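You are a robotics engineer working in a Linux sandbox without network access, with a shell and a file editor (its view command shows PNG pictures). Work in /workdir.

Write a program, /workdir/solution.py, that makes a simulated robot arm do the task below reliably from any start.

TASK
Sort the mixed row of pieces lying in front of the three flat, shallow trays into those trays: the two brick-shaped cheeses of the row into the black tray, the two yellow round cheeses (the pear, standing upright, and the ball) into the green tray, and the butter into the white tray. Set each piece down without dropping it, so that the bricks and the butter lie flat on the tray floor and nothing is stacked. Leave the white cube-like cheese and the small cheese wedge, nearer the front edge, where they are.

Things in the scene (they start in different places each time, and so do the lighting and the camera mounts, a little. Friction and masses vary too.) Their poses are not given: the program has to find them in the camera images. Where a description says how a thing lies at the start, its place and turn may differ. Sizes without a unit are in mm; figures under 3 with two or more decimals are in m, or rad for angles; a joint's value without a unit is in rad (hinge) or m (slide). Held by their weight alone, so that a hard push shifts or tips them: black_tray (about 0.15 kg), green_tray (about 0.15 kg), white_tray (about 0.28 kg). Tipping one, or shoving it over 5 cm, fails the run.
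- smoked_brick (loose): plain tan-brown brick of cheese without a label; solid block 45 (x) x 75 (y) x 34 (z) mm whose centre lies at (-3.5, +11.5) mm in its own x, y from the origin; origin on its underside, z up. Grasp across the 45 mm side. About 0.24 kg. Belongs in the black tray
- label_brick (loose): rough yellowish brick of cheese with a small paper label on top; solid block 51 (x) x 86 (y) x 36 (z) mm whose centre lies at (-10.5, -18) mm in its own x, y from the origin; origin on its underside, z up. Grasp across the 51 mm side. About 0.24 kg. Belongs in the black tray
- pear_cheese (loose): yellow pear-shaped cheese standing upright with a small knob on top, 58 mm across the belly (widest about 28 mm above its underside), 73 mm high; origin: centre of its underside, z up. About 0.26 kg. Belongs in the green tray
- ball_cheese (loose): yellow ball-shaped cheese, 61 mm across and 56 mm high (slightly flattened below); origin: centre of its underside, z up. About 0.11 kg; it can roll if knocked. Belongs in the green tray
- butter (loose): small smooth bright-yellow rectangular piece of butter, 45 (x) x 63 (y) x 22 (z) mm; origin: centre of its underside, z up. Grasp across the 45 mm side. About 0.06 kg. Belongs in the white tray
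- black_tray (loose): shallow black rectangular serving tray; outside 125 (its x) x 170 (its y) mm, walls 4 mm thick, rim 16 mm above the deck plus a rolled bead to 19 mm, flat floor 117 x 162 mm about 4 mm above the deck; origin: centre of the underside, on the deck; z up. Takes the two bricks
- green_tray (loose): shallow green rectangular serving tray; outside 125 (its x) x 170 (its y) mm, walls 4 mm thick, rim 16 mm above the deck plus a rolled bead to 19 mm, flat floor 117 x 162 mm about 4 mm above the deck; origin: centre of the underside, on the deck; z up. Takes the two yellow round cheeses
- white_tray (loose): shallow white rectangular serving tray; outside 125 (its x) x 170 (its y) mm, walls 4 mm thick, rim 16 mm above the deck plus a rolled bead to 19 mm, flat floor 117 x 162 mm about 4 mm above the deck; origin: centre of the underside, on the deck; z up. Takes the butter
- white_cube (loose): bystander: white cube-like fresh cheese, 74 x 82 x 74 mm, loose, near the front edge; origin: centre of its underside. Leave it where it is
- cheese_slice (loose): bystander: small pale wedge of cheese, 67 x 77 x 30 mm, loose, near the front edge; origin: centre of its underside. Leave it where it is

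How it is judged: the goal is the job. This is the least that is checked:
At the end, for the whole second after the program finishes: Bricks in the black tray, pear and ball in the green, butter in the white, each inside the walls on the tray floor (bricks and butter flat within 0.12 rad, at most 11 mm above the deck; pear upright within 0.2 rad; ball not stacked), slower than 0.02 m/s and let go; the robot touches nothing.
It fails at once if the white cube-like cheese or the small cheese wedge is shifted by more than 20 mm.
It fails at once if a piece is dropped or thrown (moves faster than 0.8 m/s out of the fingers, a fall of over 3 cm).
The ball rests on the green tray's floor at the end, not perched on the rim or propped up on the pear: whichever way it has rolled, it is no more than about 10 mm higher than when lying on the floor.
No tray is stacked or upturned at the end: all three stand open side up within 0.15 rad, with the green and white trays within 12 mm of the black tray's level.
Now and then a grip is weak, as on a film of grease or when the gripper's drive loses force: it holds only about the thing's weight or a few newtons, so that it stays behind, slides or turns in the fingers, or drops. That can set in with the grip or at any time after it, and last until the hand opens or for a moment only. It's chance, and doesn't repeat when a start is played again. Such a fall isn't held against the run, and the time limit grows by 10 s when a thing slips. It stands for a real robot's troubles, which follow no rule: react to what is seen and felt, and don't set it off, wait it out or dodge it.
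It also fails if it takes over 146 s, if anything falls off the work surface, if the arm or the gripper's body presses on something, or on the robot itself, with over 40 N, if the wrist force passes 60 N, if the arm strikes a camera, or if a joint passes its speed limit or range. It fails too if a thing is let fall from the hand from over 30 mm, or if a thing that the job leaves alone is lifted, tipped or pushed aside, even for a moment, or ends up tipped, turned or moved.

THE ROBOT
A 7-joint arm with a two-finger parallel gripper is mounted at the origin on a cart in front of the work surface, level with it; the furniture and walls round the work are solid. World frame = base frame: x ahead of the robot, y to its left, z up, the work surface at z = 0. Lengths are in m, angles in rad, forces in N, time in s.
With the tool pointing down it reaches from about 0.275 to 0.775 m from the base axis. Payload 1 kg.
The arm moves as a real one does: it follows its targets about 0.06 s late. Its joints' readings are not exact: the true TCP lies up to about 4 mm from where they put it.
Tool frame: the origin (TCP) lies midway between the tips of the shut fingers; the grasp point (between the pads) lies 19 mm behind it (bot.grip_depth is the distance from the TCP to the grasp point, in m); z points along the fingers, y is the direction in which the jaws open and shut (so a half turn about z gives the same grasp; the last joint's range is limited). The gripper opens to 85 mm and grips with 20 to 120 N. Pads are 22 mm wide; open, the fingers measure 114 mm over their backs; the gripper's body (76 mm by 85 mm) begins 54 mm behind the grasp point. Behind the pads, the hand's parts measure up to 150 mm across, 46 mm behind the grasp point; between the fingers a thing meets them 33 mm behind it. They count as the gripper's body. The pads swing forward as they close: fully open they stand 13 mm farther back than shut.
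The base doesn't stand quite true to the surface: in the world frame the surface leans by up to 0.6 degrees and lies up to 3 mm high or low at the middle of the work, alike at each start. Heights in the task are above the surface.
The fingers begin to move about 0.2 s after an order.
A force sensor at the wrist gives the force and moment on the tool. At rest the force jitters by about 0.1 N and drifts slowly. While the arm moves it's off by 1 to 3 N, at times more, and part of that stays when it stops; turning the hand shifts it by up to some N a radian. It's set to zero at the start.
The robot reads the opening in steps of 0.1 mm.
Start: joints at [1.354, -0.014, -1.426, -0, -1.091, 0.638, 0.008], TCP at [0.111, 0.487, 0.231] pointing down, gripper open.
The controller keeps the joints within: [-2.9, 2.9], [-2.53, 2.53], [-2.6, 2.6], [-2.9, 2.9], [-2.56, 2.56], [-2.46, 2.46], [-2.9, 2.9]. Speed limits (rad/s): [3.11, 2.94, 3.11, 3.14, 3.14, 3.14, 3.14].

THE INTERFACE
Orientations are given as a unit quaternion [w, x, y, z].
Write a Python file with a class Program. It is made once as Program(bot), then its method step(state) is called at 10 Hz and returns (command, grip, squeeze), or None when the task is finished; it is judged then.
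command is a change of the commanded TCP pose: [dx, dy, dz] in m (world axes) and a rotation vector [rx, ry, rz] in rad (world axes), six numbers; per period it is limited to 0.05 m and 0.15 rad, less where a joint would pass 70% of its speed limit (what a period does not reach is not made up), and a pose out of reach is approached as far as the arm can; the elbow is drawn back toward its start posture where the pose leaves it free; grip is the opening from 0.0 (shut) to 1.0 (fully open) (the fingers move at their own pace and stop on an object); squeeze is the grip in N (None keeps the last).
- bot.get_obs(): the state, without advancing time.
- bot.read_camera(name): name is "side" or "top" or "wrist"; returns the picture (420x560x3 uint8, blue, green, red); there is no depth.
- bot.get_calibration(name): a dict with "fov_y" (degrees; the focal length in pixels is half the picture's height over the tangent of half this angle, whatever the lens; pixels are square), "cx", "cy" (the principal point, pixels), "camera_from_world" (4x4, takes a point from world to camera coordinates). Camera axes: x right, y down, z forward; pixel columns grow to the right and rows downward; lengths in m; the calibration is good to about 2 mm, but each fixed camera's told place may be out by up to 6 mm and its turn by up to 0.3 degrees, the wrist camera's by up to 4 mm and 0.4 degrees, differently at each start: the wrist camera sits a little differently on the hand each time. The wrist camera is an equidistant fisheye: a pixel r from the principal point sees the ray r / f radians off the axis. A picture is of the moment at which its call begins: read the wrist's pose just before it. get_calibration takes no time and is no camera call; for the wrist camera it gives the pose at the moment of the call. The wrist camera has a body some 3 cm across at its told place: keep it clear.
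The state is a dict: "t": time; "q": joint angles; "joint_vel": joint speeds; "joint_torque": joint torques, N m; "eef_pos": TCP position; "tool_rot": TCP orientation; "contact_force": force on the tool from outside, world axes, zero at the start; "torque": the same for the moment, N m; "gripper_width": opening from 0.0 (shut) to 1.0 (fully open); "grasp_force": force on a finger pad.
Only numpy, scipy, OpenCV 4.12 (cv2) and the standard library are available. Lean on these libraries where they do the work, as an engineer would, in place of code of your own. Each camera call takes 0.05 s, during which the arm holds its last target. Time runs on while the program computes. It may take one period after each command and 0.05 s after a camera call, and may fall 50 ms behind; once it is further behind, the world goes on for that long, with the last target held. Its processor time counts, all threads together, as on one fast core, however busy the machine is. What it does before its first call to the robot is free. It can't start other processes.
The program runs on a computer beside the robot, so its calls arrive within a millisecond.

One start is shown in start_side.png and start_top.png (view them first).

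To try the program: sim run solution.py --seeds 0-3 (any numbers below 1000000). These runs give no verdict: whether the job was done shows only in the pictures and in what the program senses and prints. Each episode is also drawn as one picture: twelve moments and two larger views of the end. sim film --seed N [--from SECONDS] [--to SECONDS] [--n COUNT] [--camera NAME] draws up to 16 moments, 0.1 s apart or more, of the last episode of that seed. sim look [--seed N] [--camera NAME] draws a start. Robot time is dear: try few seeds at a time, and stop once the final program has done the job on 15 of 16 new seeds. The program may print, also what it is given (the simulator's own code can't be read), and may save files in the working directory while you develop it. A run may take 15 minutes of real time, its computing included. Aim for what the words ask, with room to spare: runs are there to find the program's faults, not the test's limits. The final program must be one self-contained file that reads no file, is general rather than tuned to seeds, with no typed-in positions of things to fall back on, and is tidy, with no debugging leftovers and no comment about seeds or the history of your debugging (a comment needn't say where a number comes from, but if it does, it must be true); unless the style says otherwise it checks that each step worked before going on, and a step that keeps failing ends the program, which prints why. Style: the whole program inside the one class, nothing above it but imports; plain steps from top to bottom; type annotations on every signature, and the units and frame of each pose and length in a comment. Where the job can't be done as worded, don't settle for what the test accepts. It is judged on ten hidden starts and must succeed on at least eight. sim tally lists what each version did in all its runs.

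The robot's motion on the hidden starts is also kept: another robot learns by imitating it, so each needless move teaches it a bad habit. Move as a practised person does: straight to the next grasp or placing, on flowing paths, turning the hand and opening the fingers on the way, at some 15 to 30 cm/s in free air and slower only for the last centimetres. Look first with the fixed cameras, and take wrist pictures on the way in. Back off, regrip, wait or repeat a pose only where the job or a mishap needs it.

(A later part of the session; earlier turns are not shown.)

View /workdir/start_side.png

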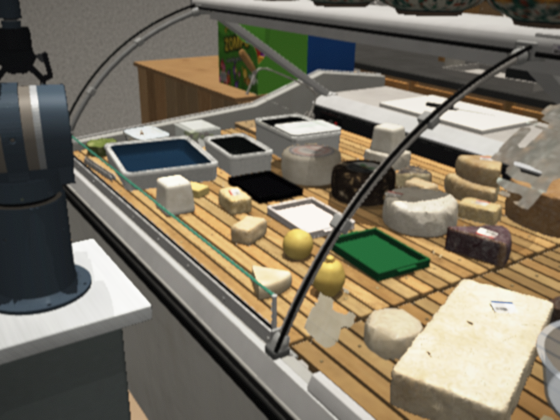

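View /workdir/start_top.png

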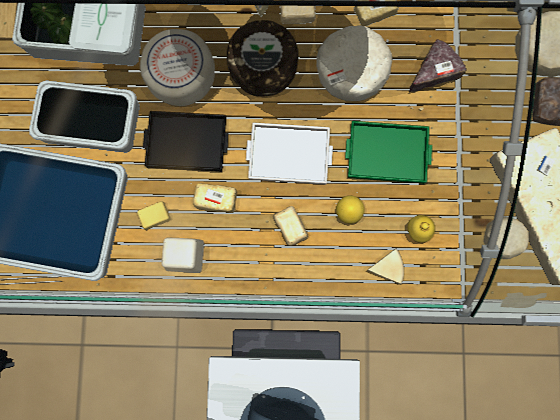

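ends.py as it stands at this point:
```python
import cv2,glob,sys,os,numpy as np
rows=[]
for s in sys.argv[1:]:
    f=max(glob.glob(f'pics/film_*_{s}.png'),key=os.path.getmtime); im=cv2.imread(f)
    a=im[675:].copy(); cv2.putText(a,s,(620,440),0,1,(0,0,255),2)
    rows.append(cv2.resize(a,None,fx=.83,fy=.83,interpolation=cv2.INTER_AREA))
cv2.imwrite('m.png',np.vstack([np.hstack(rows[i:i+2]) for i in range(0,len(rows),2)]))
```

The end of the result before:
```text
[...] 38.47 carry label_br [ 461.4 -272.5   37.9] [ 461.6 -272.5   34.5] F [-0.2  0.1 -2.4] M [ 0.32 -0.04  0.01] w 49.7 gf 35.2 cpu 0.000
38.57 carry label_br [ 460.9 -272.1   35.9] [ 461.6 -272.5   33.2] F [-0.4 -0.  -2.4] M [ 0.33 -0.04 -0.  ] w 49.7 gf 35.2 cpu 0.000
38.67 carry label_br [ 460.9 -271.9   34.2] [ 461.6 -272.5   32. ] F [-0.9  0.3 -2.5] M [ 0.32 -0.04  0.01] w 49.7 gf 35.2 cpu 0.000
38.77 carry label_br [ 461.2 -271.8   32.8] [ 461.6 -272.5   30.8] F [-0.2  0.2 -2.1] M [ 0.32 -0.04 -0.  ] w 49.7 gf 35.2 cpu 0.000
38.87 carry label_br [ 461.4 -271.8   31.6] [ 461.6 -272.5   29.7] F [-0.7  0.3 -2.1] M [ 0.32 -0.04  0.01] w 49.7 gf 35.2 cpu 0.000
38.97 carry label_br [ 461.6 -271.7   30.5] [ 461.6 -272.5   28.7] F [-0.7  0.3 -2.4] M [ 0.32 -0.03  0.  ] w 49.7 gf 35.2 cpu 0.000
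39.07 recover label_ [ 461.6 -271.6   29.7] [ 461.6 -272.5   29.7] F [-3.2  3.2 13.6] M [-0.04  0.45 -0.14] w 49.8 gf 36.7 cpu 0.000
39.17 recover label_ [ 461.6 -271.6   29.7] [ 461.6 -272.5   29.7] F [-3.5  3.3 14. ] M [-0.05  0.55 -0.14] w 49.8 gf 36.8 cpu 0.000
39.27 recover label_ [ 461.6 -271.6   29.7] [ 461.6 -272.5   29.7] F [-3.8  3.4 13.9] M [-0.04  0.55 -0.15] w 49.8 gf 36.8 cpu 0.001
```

```bash
cd /workdir && cp solution.py v6.py; awk 'length>120' solution.py; python3 -m pyflakes solution.py; sim run solution.py --seeds 300-303 | grep -v drawn | tee b1.txt; if ! grep -qi "stopped" b1.txt; then sim run solution.py --seeds 304-307 | grep -v drawn; python3 ends.py 300 301 302 303 304 305 306 307; else python3 ends.py 300 301 302 303; fi
```

View /workdir/m.png

```text
seed 300: ran (39.89 s, 0.54 s of it while the program computed)
  peaks (forces smoothed over 0.04 s; joint_speed as a share of its limit): {'wrist_N': 23.25, 'joint_speed': 0.5}
  printed:
    All five pieces are in their trays after 38.6 s
seed 301: ran (33.42 s, 0.57 s of it while the program computed)
  peaks (forces smoothed over 0.04 s; joint_speed as a share of its limit): {'wrist_N': 27.65, 'joint_speed': 0.27}
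  printed:
    All five pieces are in their trays after 32.1 s
seed 302: ran (32.76 s, 0.51 s of it while the program computed)
  peaks (forces smoothed over 0.04 s; joint_speed as a share of its limit): {'wrist_N': 22.58, 'joint_speed': 0.52}
  printed:
    All five pieces are in their trays after 31.5 s
seed 303: ran (36.28 s, 0.42 s of it while the program computed)
  peaks (forces smoothed over 0.04 s; joint_speed as a share of its limit): {'wrist_N': 26.46, 'joint_speed': 0.41}
  printed:
    23.9 s, label_brick: put down as the grip went weak
    All five pieces are in their trays after 35.0 s
4 run
seed 304: ran (33.96 s, 0.41 s of it while the program computed)
  peaks (forces smoothed over 0.04 s; joint_speed as a share of its limit): {'wrist_N': 28.22, 'joint_speed': 0.4}
  printed:
    4.5 s, smoked_brick: put down as the grip went weak
    All five pieces are in their trays after 32.7 s
seed 305: ran (31.09 s, 0.44 s of it while the program computed)
  peaks (forces smoothed over 0.04 s; joint_speed as a share of its limit): {'wrist_N': 25.99, 'joint_speed': 0.53}
  printed:
    All five pieces are in their trays after 29.8 s
seed 306: ran (41.87 s, 0.42 s of it while the program computed)
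  peaks (forces smoothed over 0.04 s; joint_speed as a share of its limit): {'wrist_N': 28.2, 'joint_speed': 0.44}
  printed:
    17.6 s, label_brick: put down as the grip went weak
    All five pieces are in their trays after 40.6 s
seed 307: ran (32.01 s, 0.46 s of it while the program computed)
  peaks (forces smoothed over 0.04 s; joint_speed as a share of its limit): {'wrist_N': 24.12, 'joint_speed': 0.41}
  printed:
    All five pieces are in their trays after 30.7 s
4 run
```

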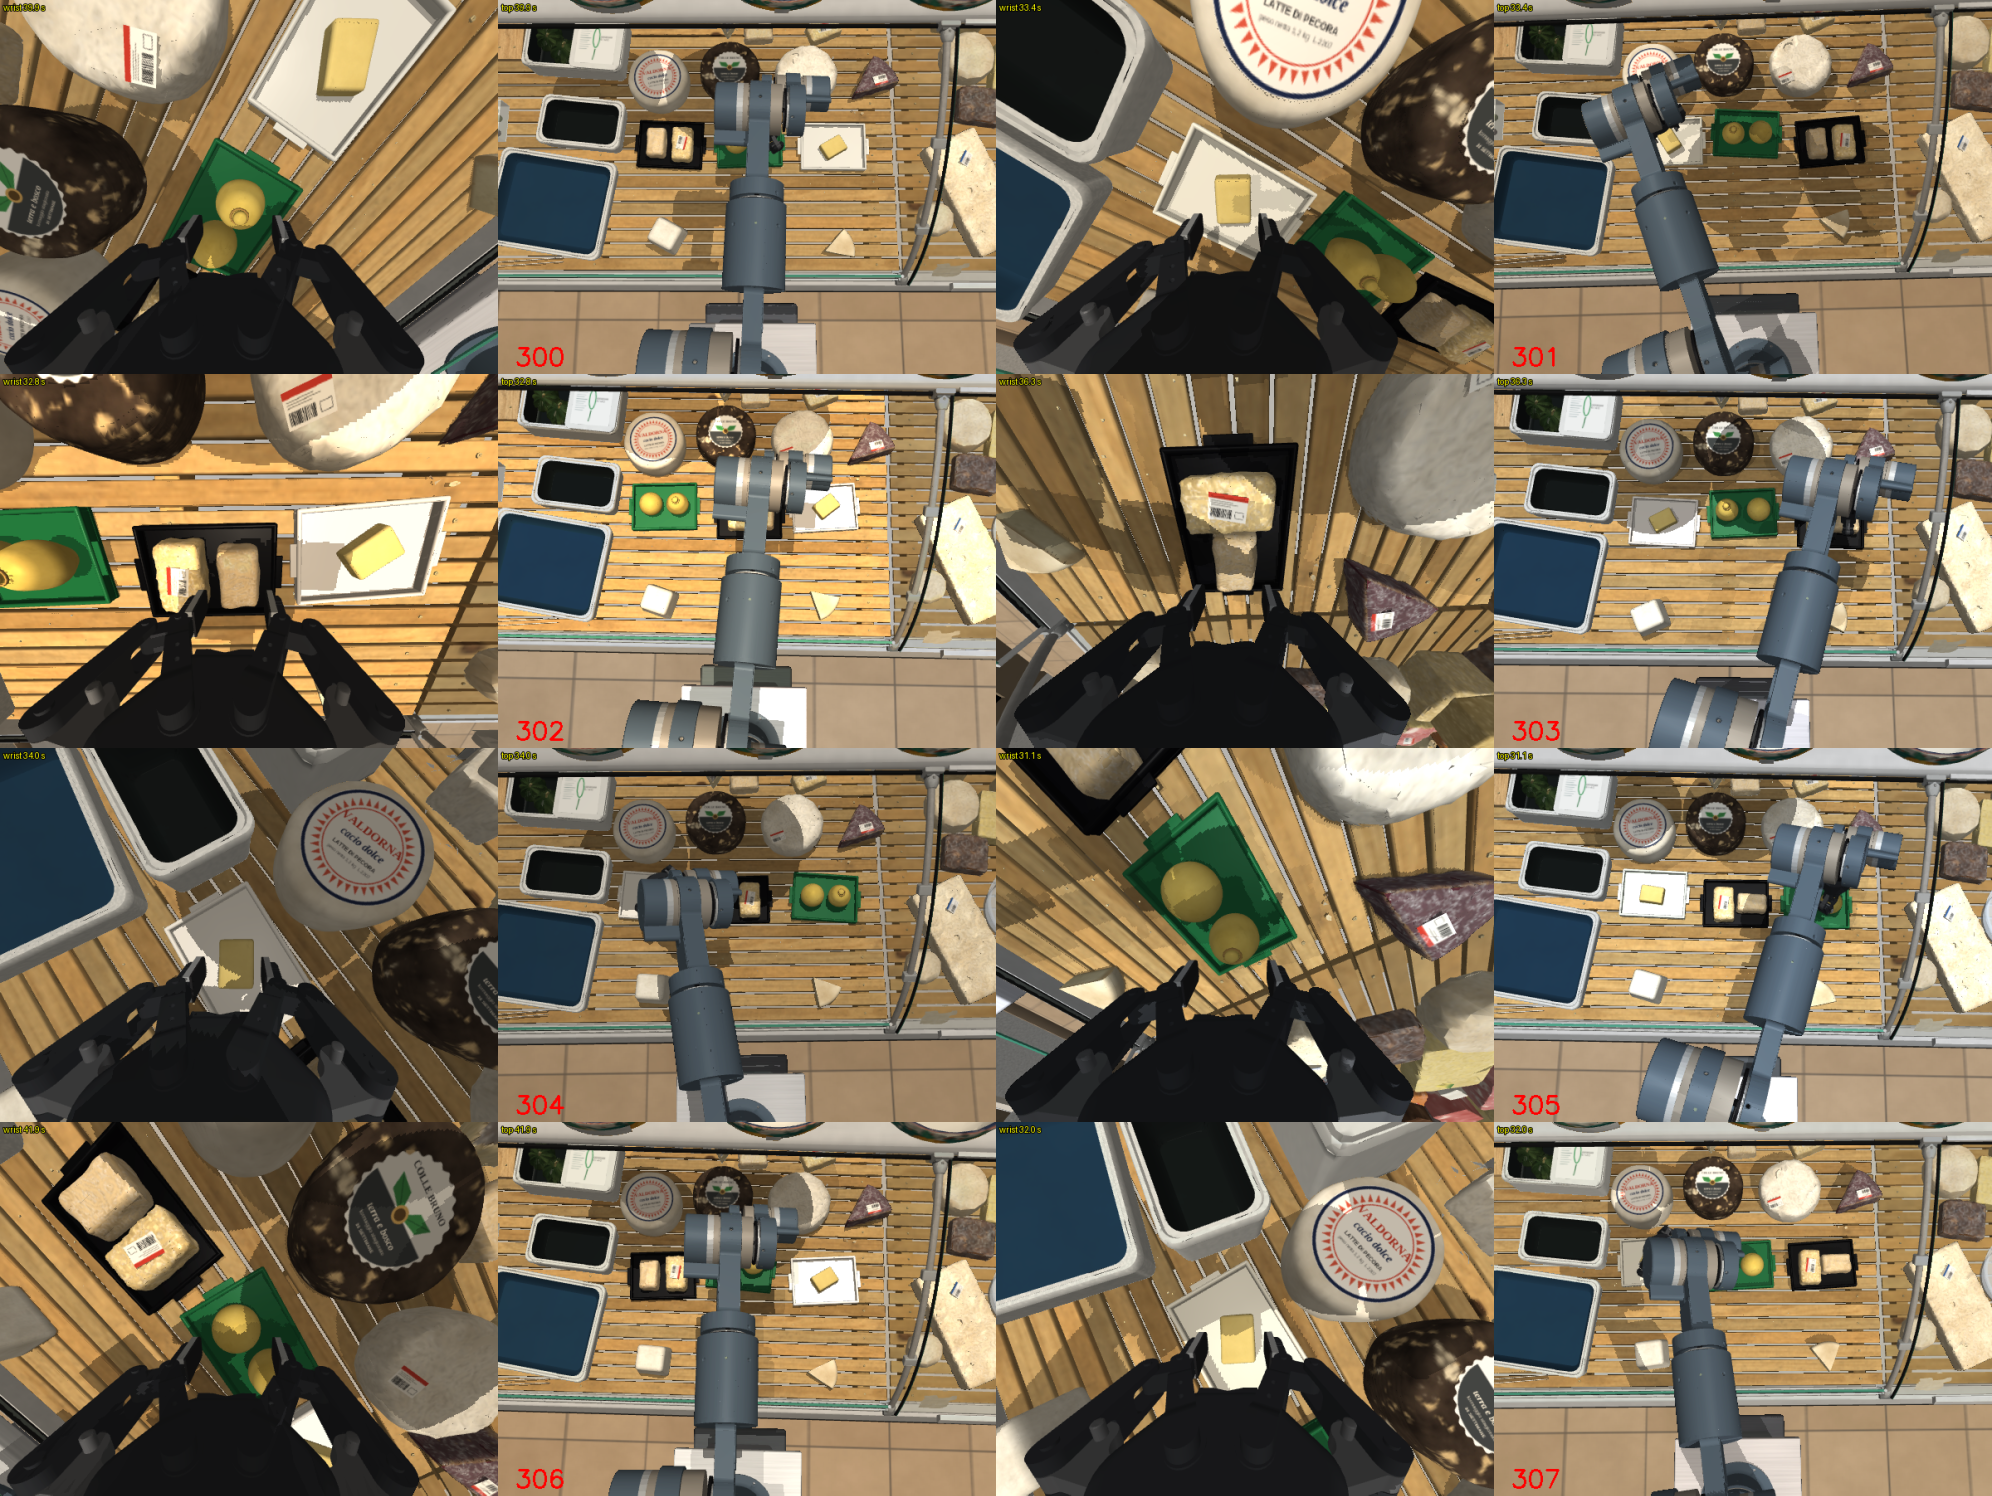

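```bash
cd /workdir && sim run solution.py --seeds 308-311 | grep -v drawn | tee b1.txt; if ! grep -qi "stopped" b1.txt; then sim run solution.py --seeds 312-315 | grep -v drawn; python3 ends.py 308 309 310 311 312 313 314 315; else python3 ends.py 308 309 310 311; fi
```

View /workdir/m.png

```text
seed 308: ran (32.1 s, 0.55 s of it while the program computed)
  peaks (forces smoothed over 0.04 s; joint_speed as a share of its limit): {'wrist_N': 19.65, 'joint_speed': 0.54}
  printed:
    All five pieces are in their trays after 30.8 s
seed 309: ran (35.22 s, 0.57 s of it while the program computed)
  peaks (forces smoothed over 0.04 s; joint_speed as a share of its limit): {'wrist_N': 22.25, 'joint_speed': 0.48}
  printed:
    All five pieces are in their trays after 33.9 s
seed 310: ran (44.88 s, 0.93 s of it while the program computed)
  peaks (forces smoothed over 0.04 s; joint_speed as a share of its limit): {'wrist_N': 25.13, 'joint_speed': 0.4}
  printed:
    7.4 s, ball: put down as the grip went weak
    All five pieces are in their trays after 43.6 s
seed 311: ran (36.56 s, 0.51 s of it while the program computed)
  peaks (forces smoothed over 0.04 s; joint_speed as a share of its limit): {'wrist_N': 24.51, 'joint_speed': 0.49}
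  printed:
    All five pieces are in their trays after 35.3 s
4 run
seed 312: ran (35.05 s, 0.9 s of it while the program computed)
  peaks (forces smoothed over 0.04 s; joint_speed as a share of its limit): {'wrist_N': 22.64, 'joint_speed': 0.4}
  printed:
    All five pieces are in their trays after 33.8 s
seed 313: ran (31.81 s, 0.46 s of it while the program computed)
  peaks (forces smoothed over 0.04 s; joint_speed as a share of its limit): {'wrist_N': 28.97, 'joint_speed': 0.55}
  printed:
    All five pieces are in their trays after 30.5 s
seed 314: ran (33.82 s, 0.38 s of it while the program computed)
  peaks (forces smoothed over 0.04 s; joint_speed as a share of its limit): {'wrist_N': 23.35, 'joint_speed': 0.46}
  printed:
    All five pieces are in their trays after 32.5 s
seed 315: ran (34.77 s, 0.52 s of it while the program computed)
  peaks (forces smoothed over 0.04 s; joint_speed as a share of its limit): {'wrist_N': 25.84, 'joint_speed': 0.53}
  printed:
    All five pieces are in their trays after 33.5 s
4 run
```

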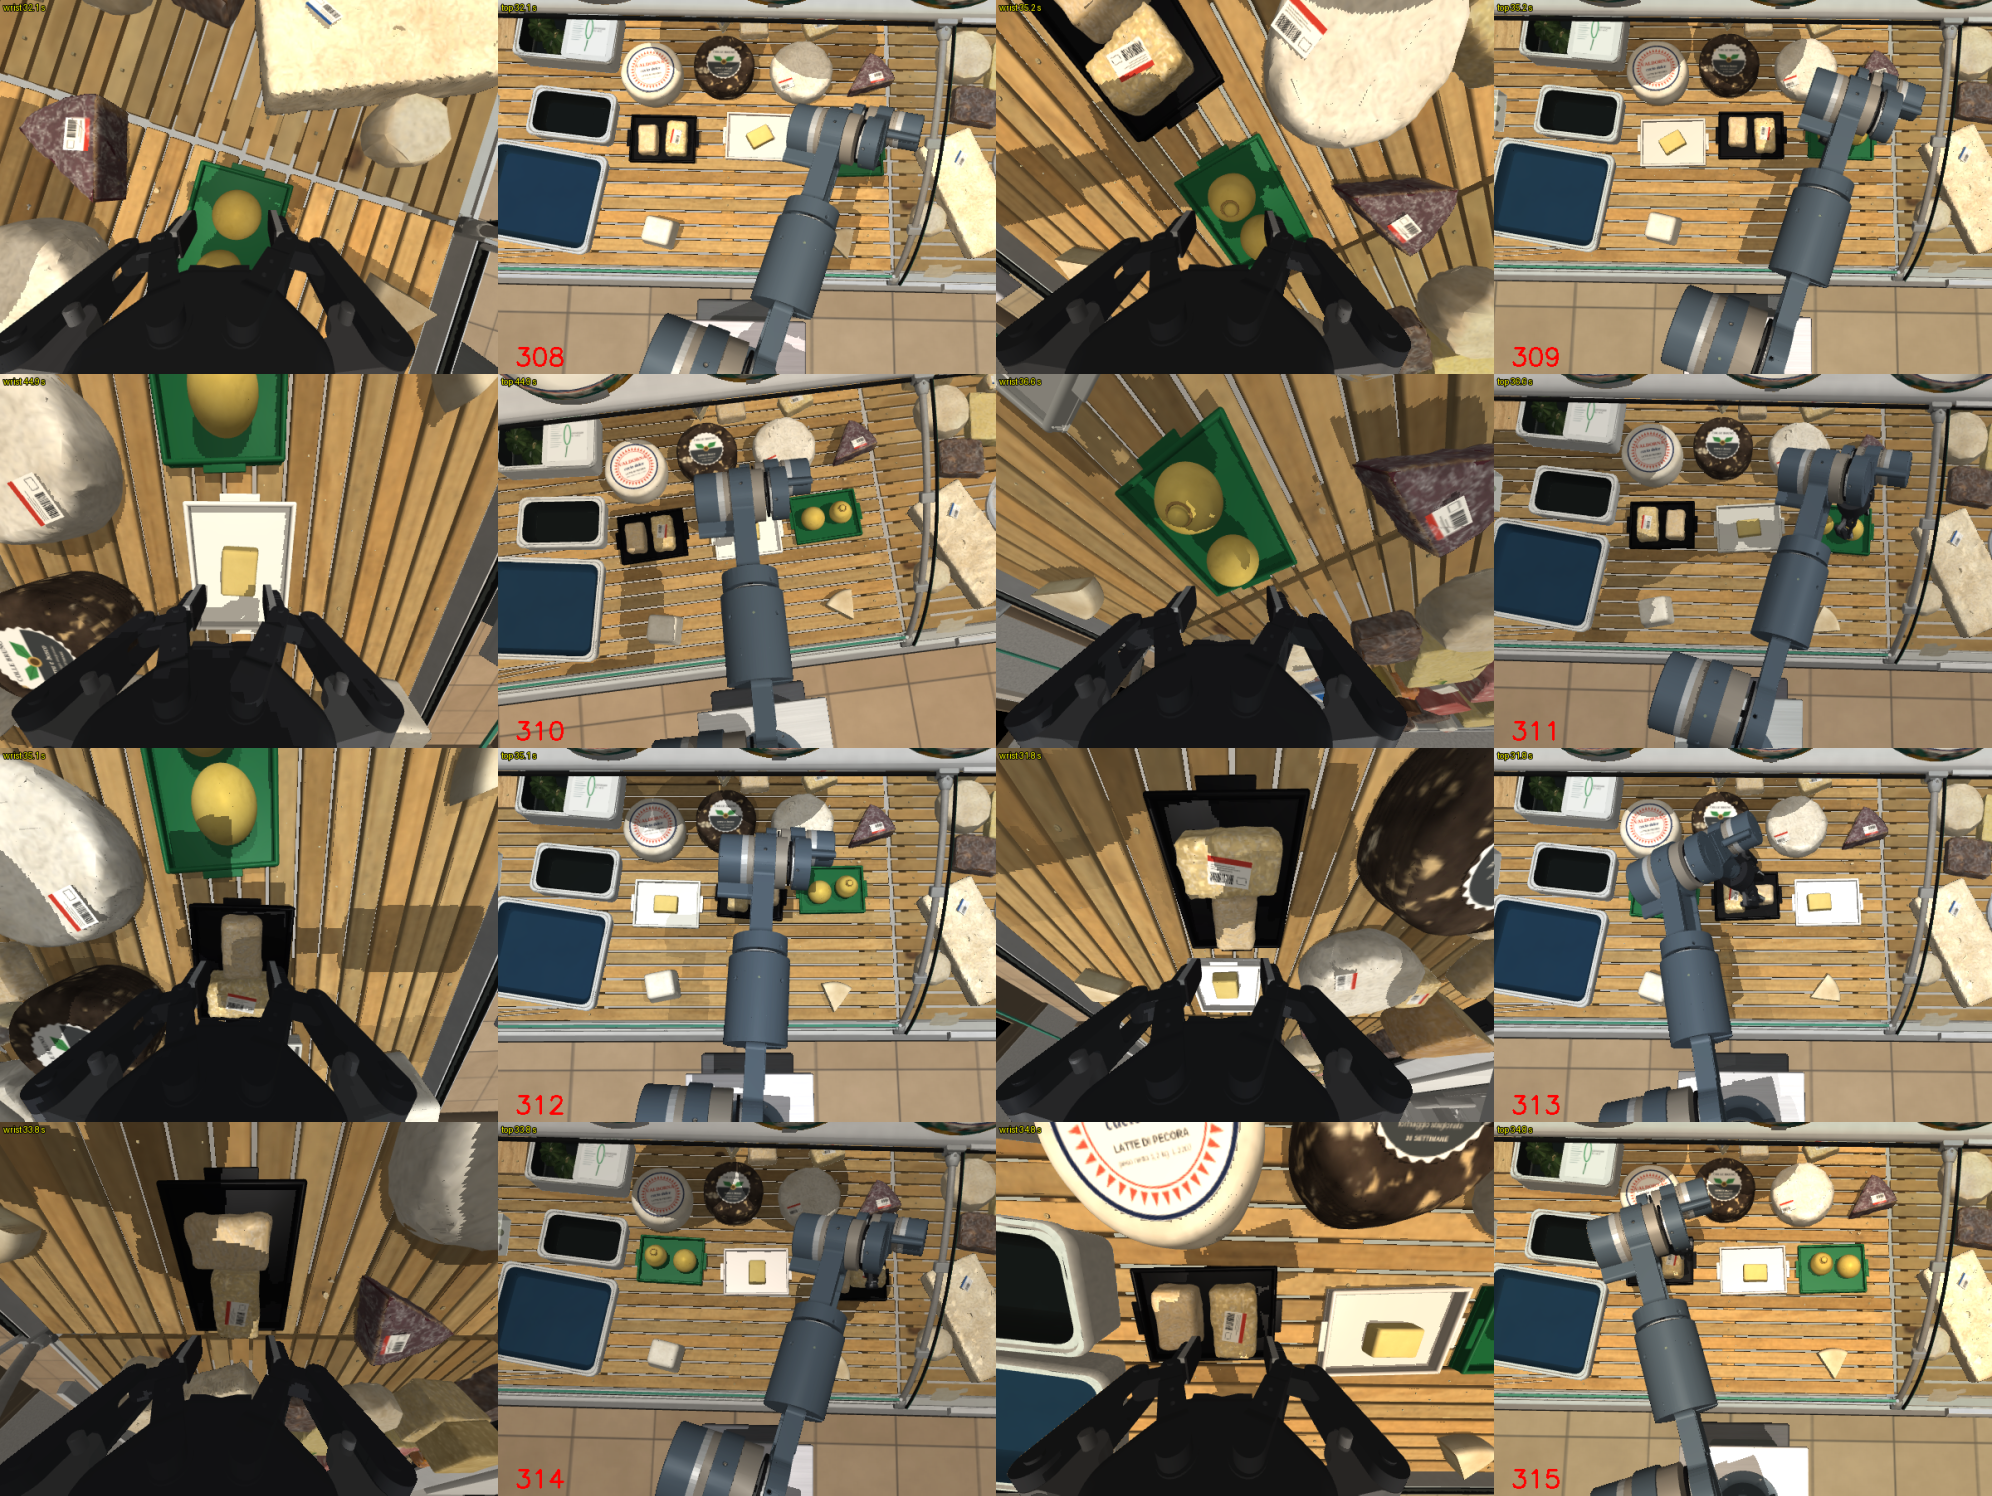

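```bash
cd /workdir && for s in $(seq 300 315); do sim film --seed $s --n 2 --camera side; done > films.txt; python3 - <<'E'
import cv2,numpy as np
F=[l.split()[-1] for l in open('/workdir/films.txt')]
im=cv2.imread(F[0]); print(len(F),im.shape)
out=[]
for k,f in enumerate(F):
    im=cv2.imread(f); h=im.shape[0]; w=round(h*4/3); a,b=im[:,:w],im[:,w:2*w]
    c=lambda x:cv2.resize(x[int(.33*h):int(.76*h),int(.25*w):int(.83*w)],(490,272),interpolation=cv2.INTER_CUBIC)
    e=c(b); cv2.putText(e,str(300+k),(5,265),0,.8,(0,0,255),2)
    out.append((e,cv2.convertScaleAbs(cv2.absdiff(c(a),c(b)),alpha=2.5)))
for j,n in enumerate(('m.png','m1.png')):
    cv2.imwrite('/workdir/'+n,np.vstack([np.hstack([o[j] for o in out[i:i+4]]) for i in range(0,16,4)]))
E
cmp solution.py v6.py && echo unchanged; sim tally
```

View /workdir/m.png

View /workdir/m1.png

```text
16 (450, 1200, 3)
unchanged
versions 1-5: 22 runs
version 6, dev.py: 6 runs, on seeds 0-5; peak wrist force 28 N, highest fall 2 mm, largest shift of a thing to be left alone 0 mm
version 7, dev.py: 4 runs, on seeds 6-9; peak wrist force 61 N, highest fall 41 mm, largest shift of a thing to be left alone 0 mm
version 8, dev.py: 2 runs, on seeds 10-11; peak wrist force 24 N, highest fall 0 mm, largest shift of a thing to be left alone 0 mm
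version 9, dev.py: 2 runs, on seeds 6-7; peak wrist force 53 N, highest fall 40 mm, largest shift of a thing to be left alone 0 mm
version 10, dev.py: 4 runs, on seeds 8-9,12-13; peak wrist force 26 N, highest fall 36 mm, largest shift of a thing to be left alone 4 mm
version 11, solution.py: 8 runs, on seeds 100-107; peak wrist force 61 N, highest fall 0 mm, largest shift of a thing to be left alone 0 mm
version 12, dev.py: 1 runs, on seeds 104; peak wrist force 62 N, highest fall 0 mm, largest shift of a thing to be left alone 0 mm
version 13, dev.py: 1 runs, on seeds 106; peak wrist force 27 N, highest fall 0 mm, largest shift of a thing to be left alone 0 mm
version 14, dev.py: 2 runs, on seeds 104,200; peak wrist force 28 N, highest fall 0 mm, largest shift of a thing to be left alone 0 mm
version 15, solution.py: 8 runs, on seeds 200-207; peak wrist force 53 N, highest fall 1 mm, largest shift of a thing to be left alone 0 mm
version 16, dev.py: 1 runs, on seeds 207; peak wrist force 24 N, highest fall 7 mm, largest shift of a thing to be left alone 0 mm
version 17, solution.py as it stands: 16 runs, on seeds 300-315; peak wrist force 29 N, highest fall 3 mm, largest shift of a thing to be left alone 0 mm
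```

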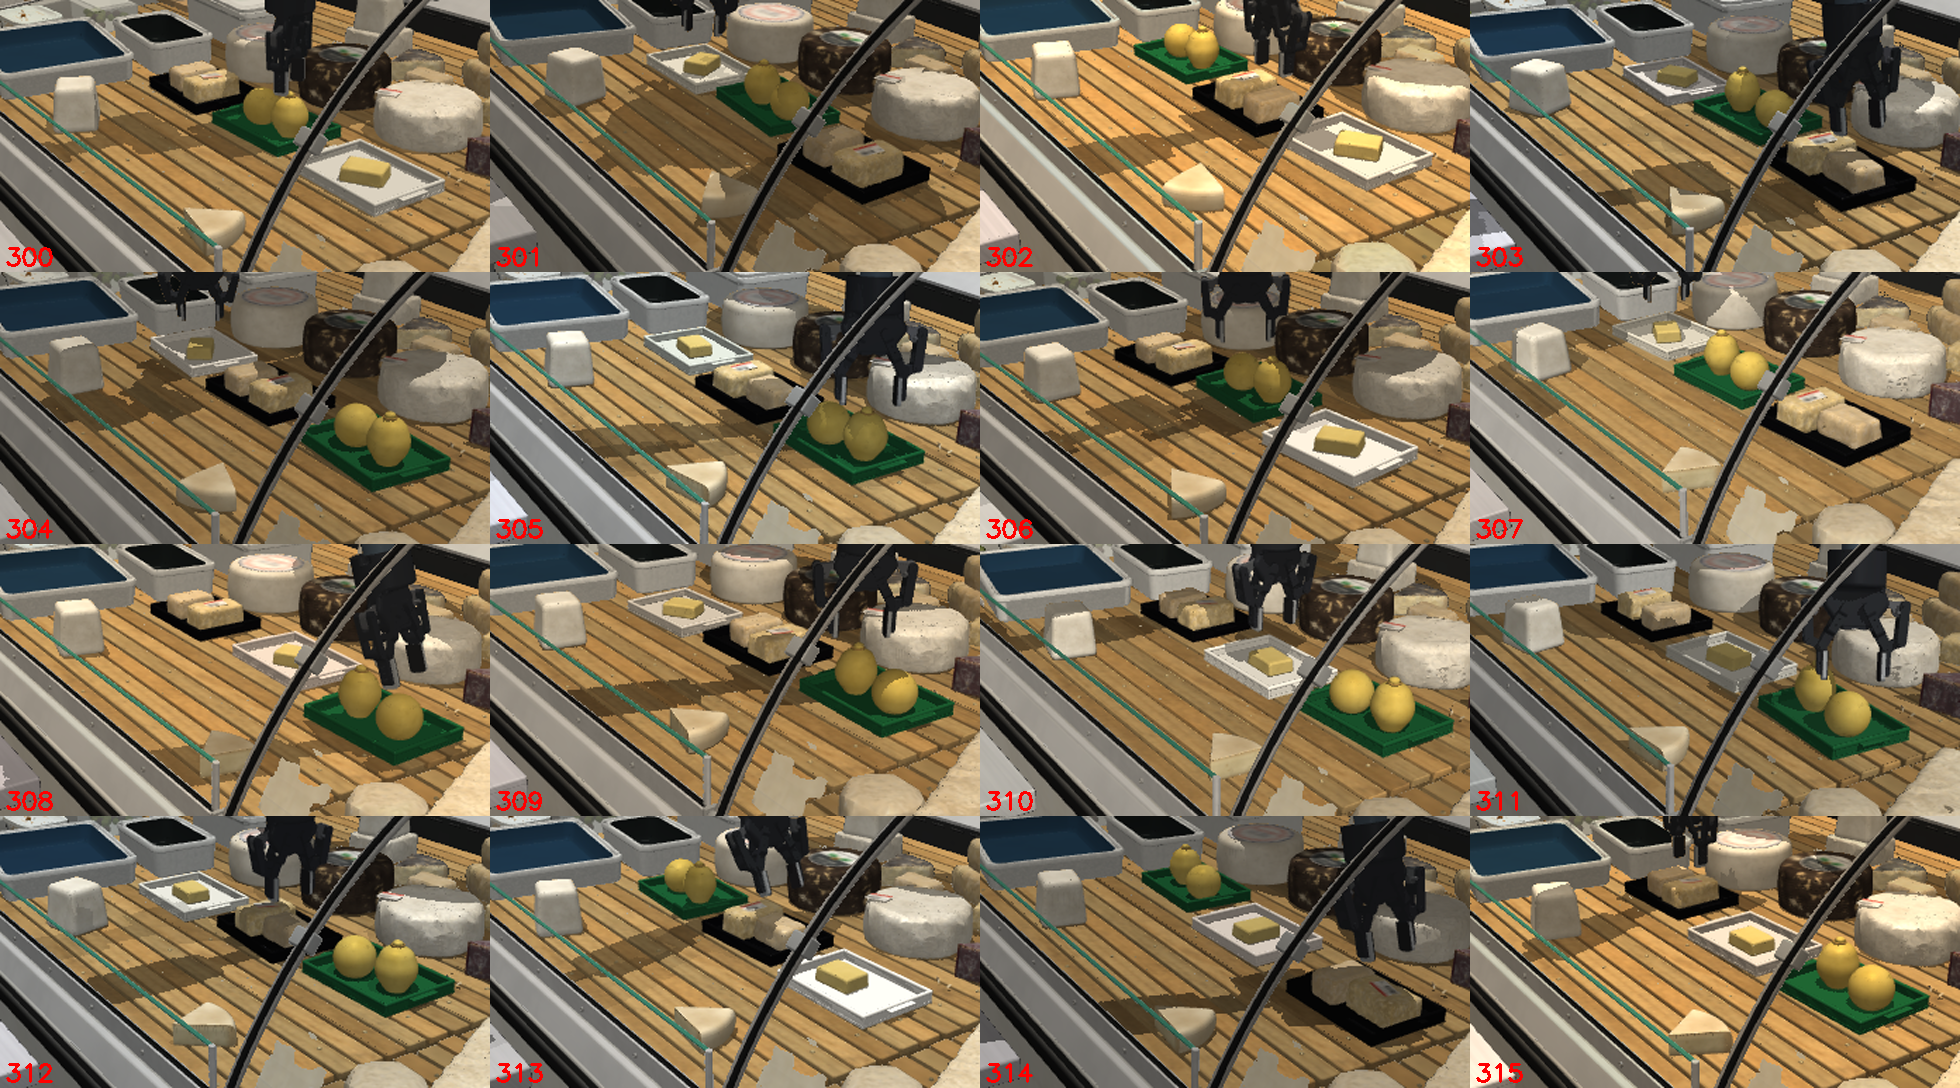

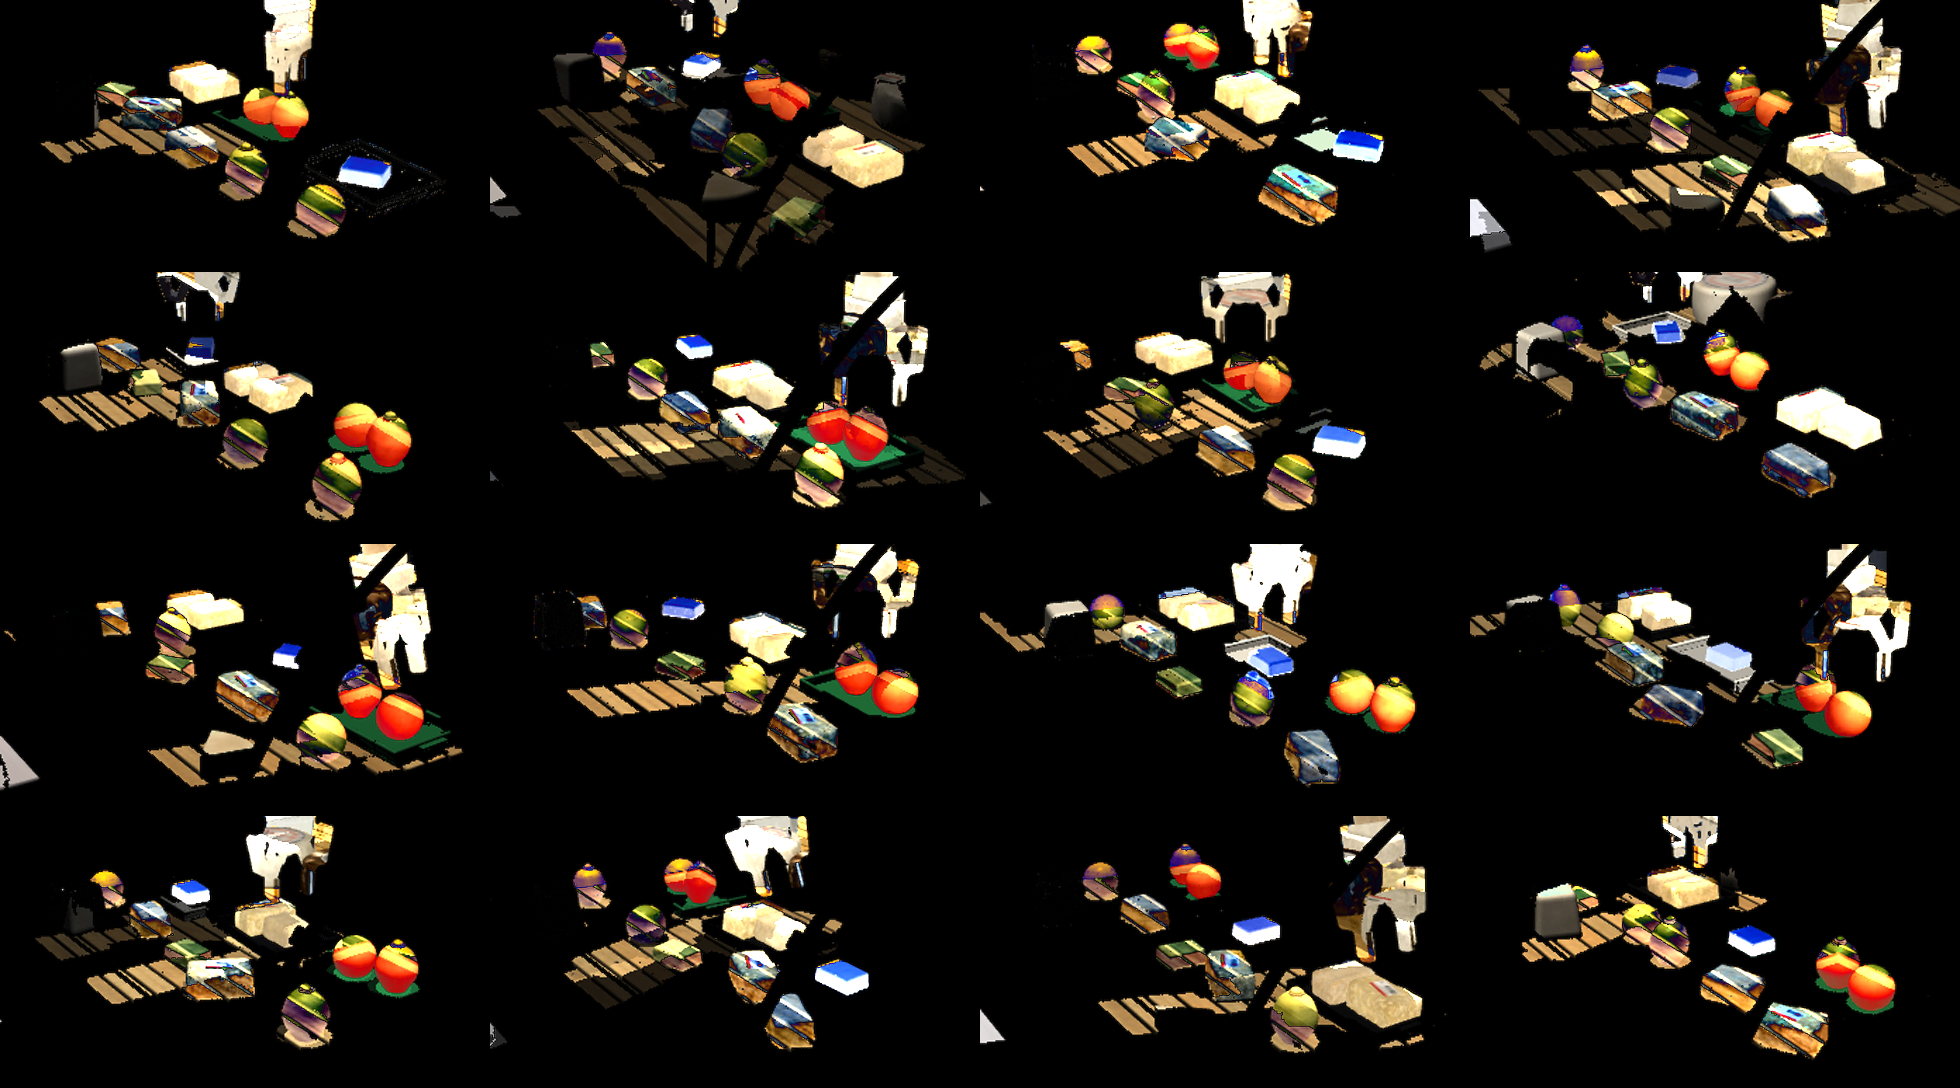

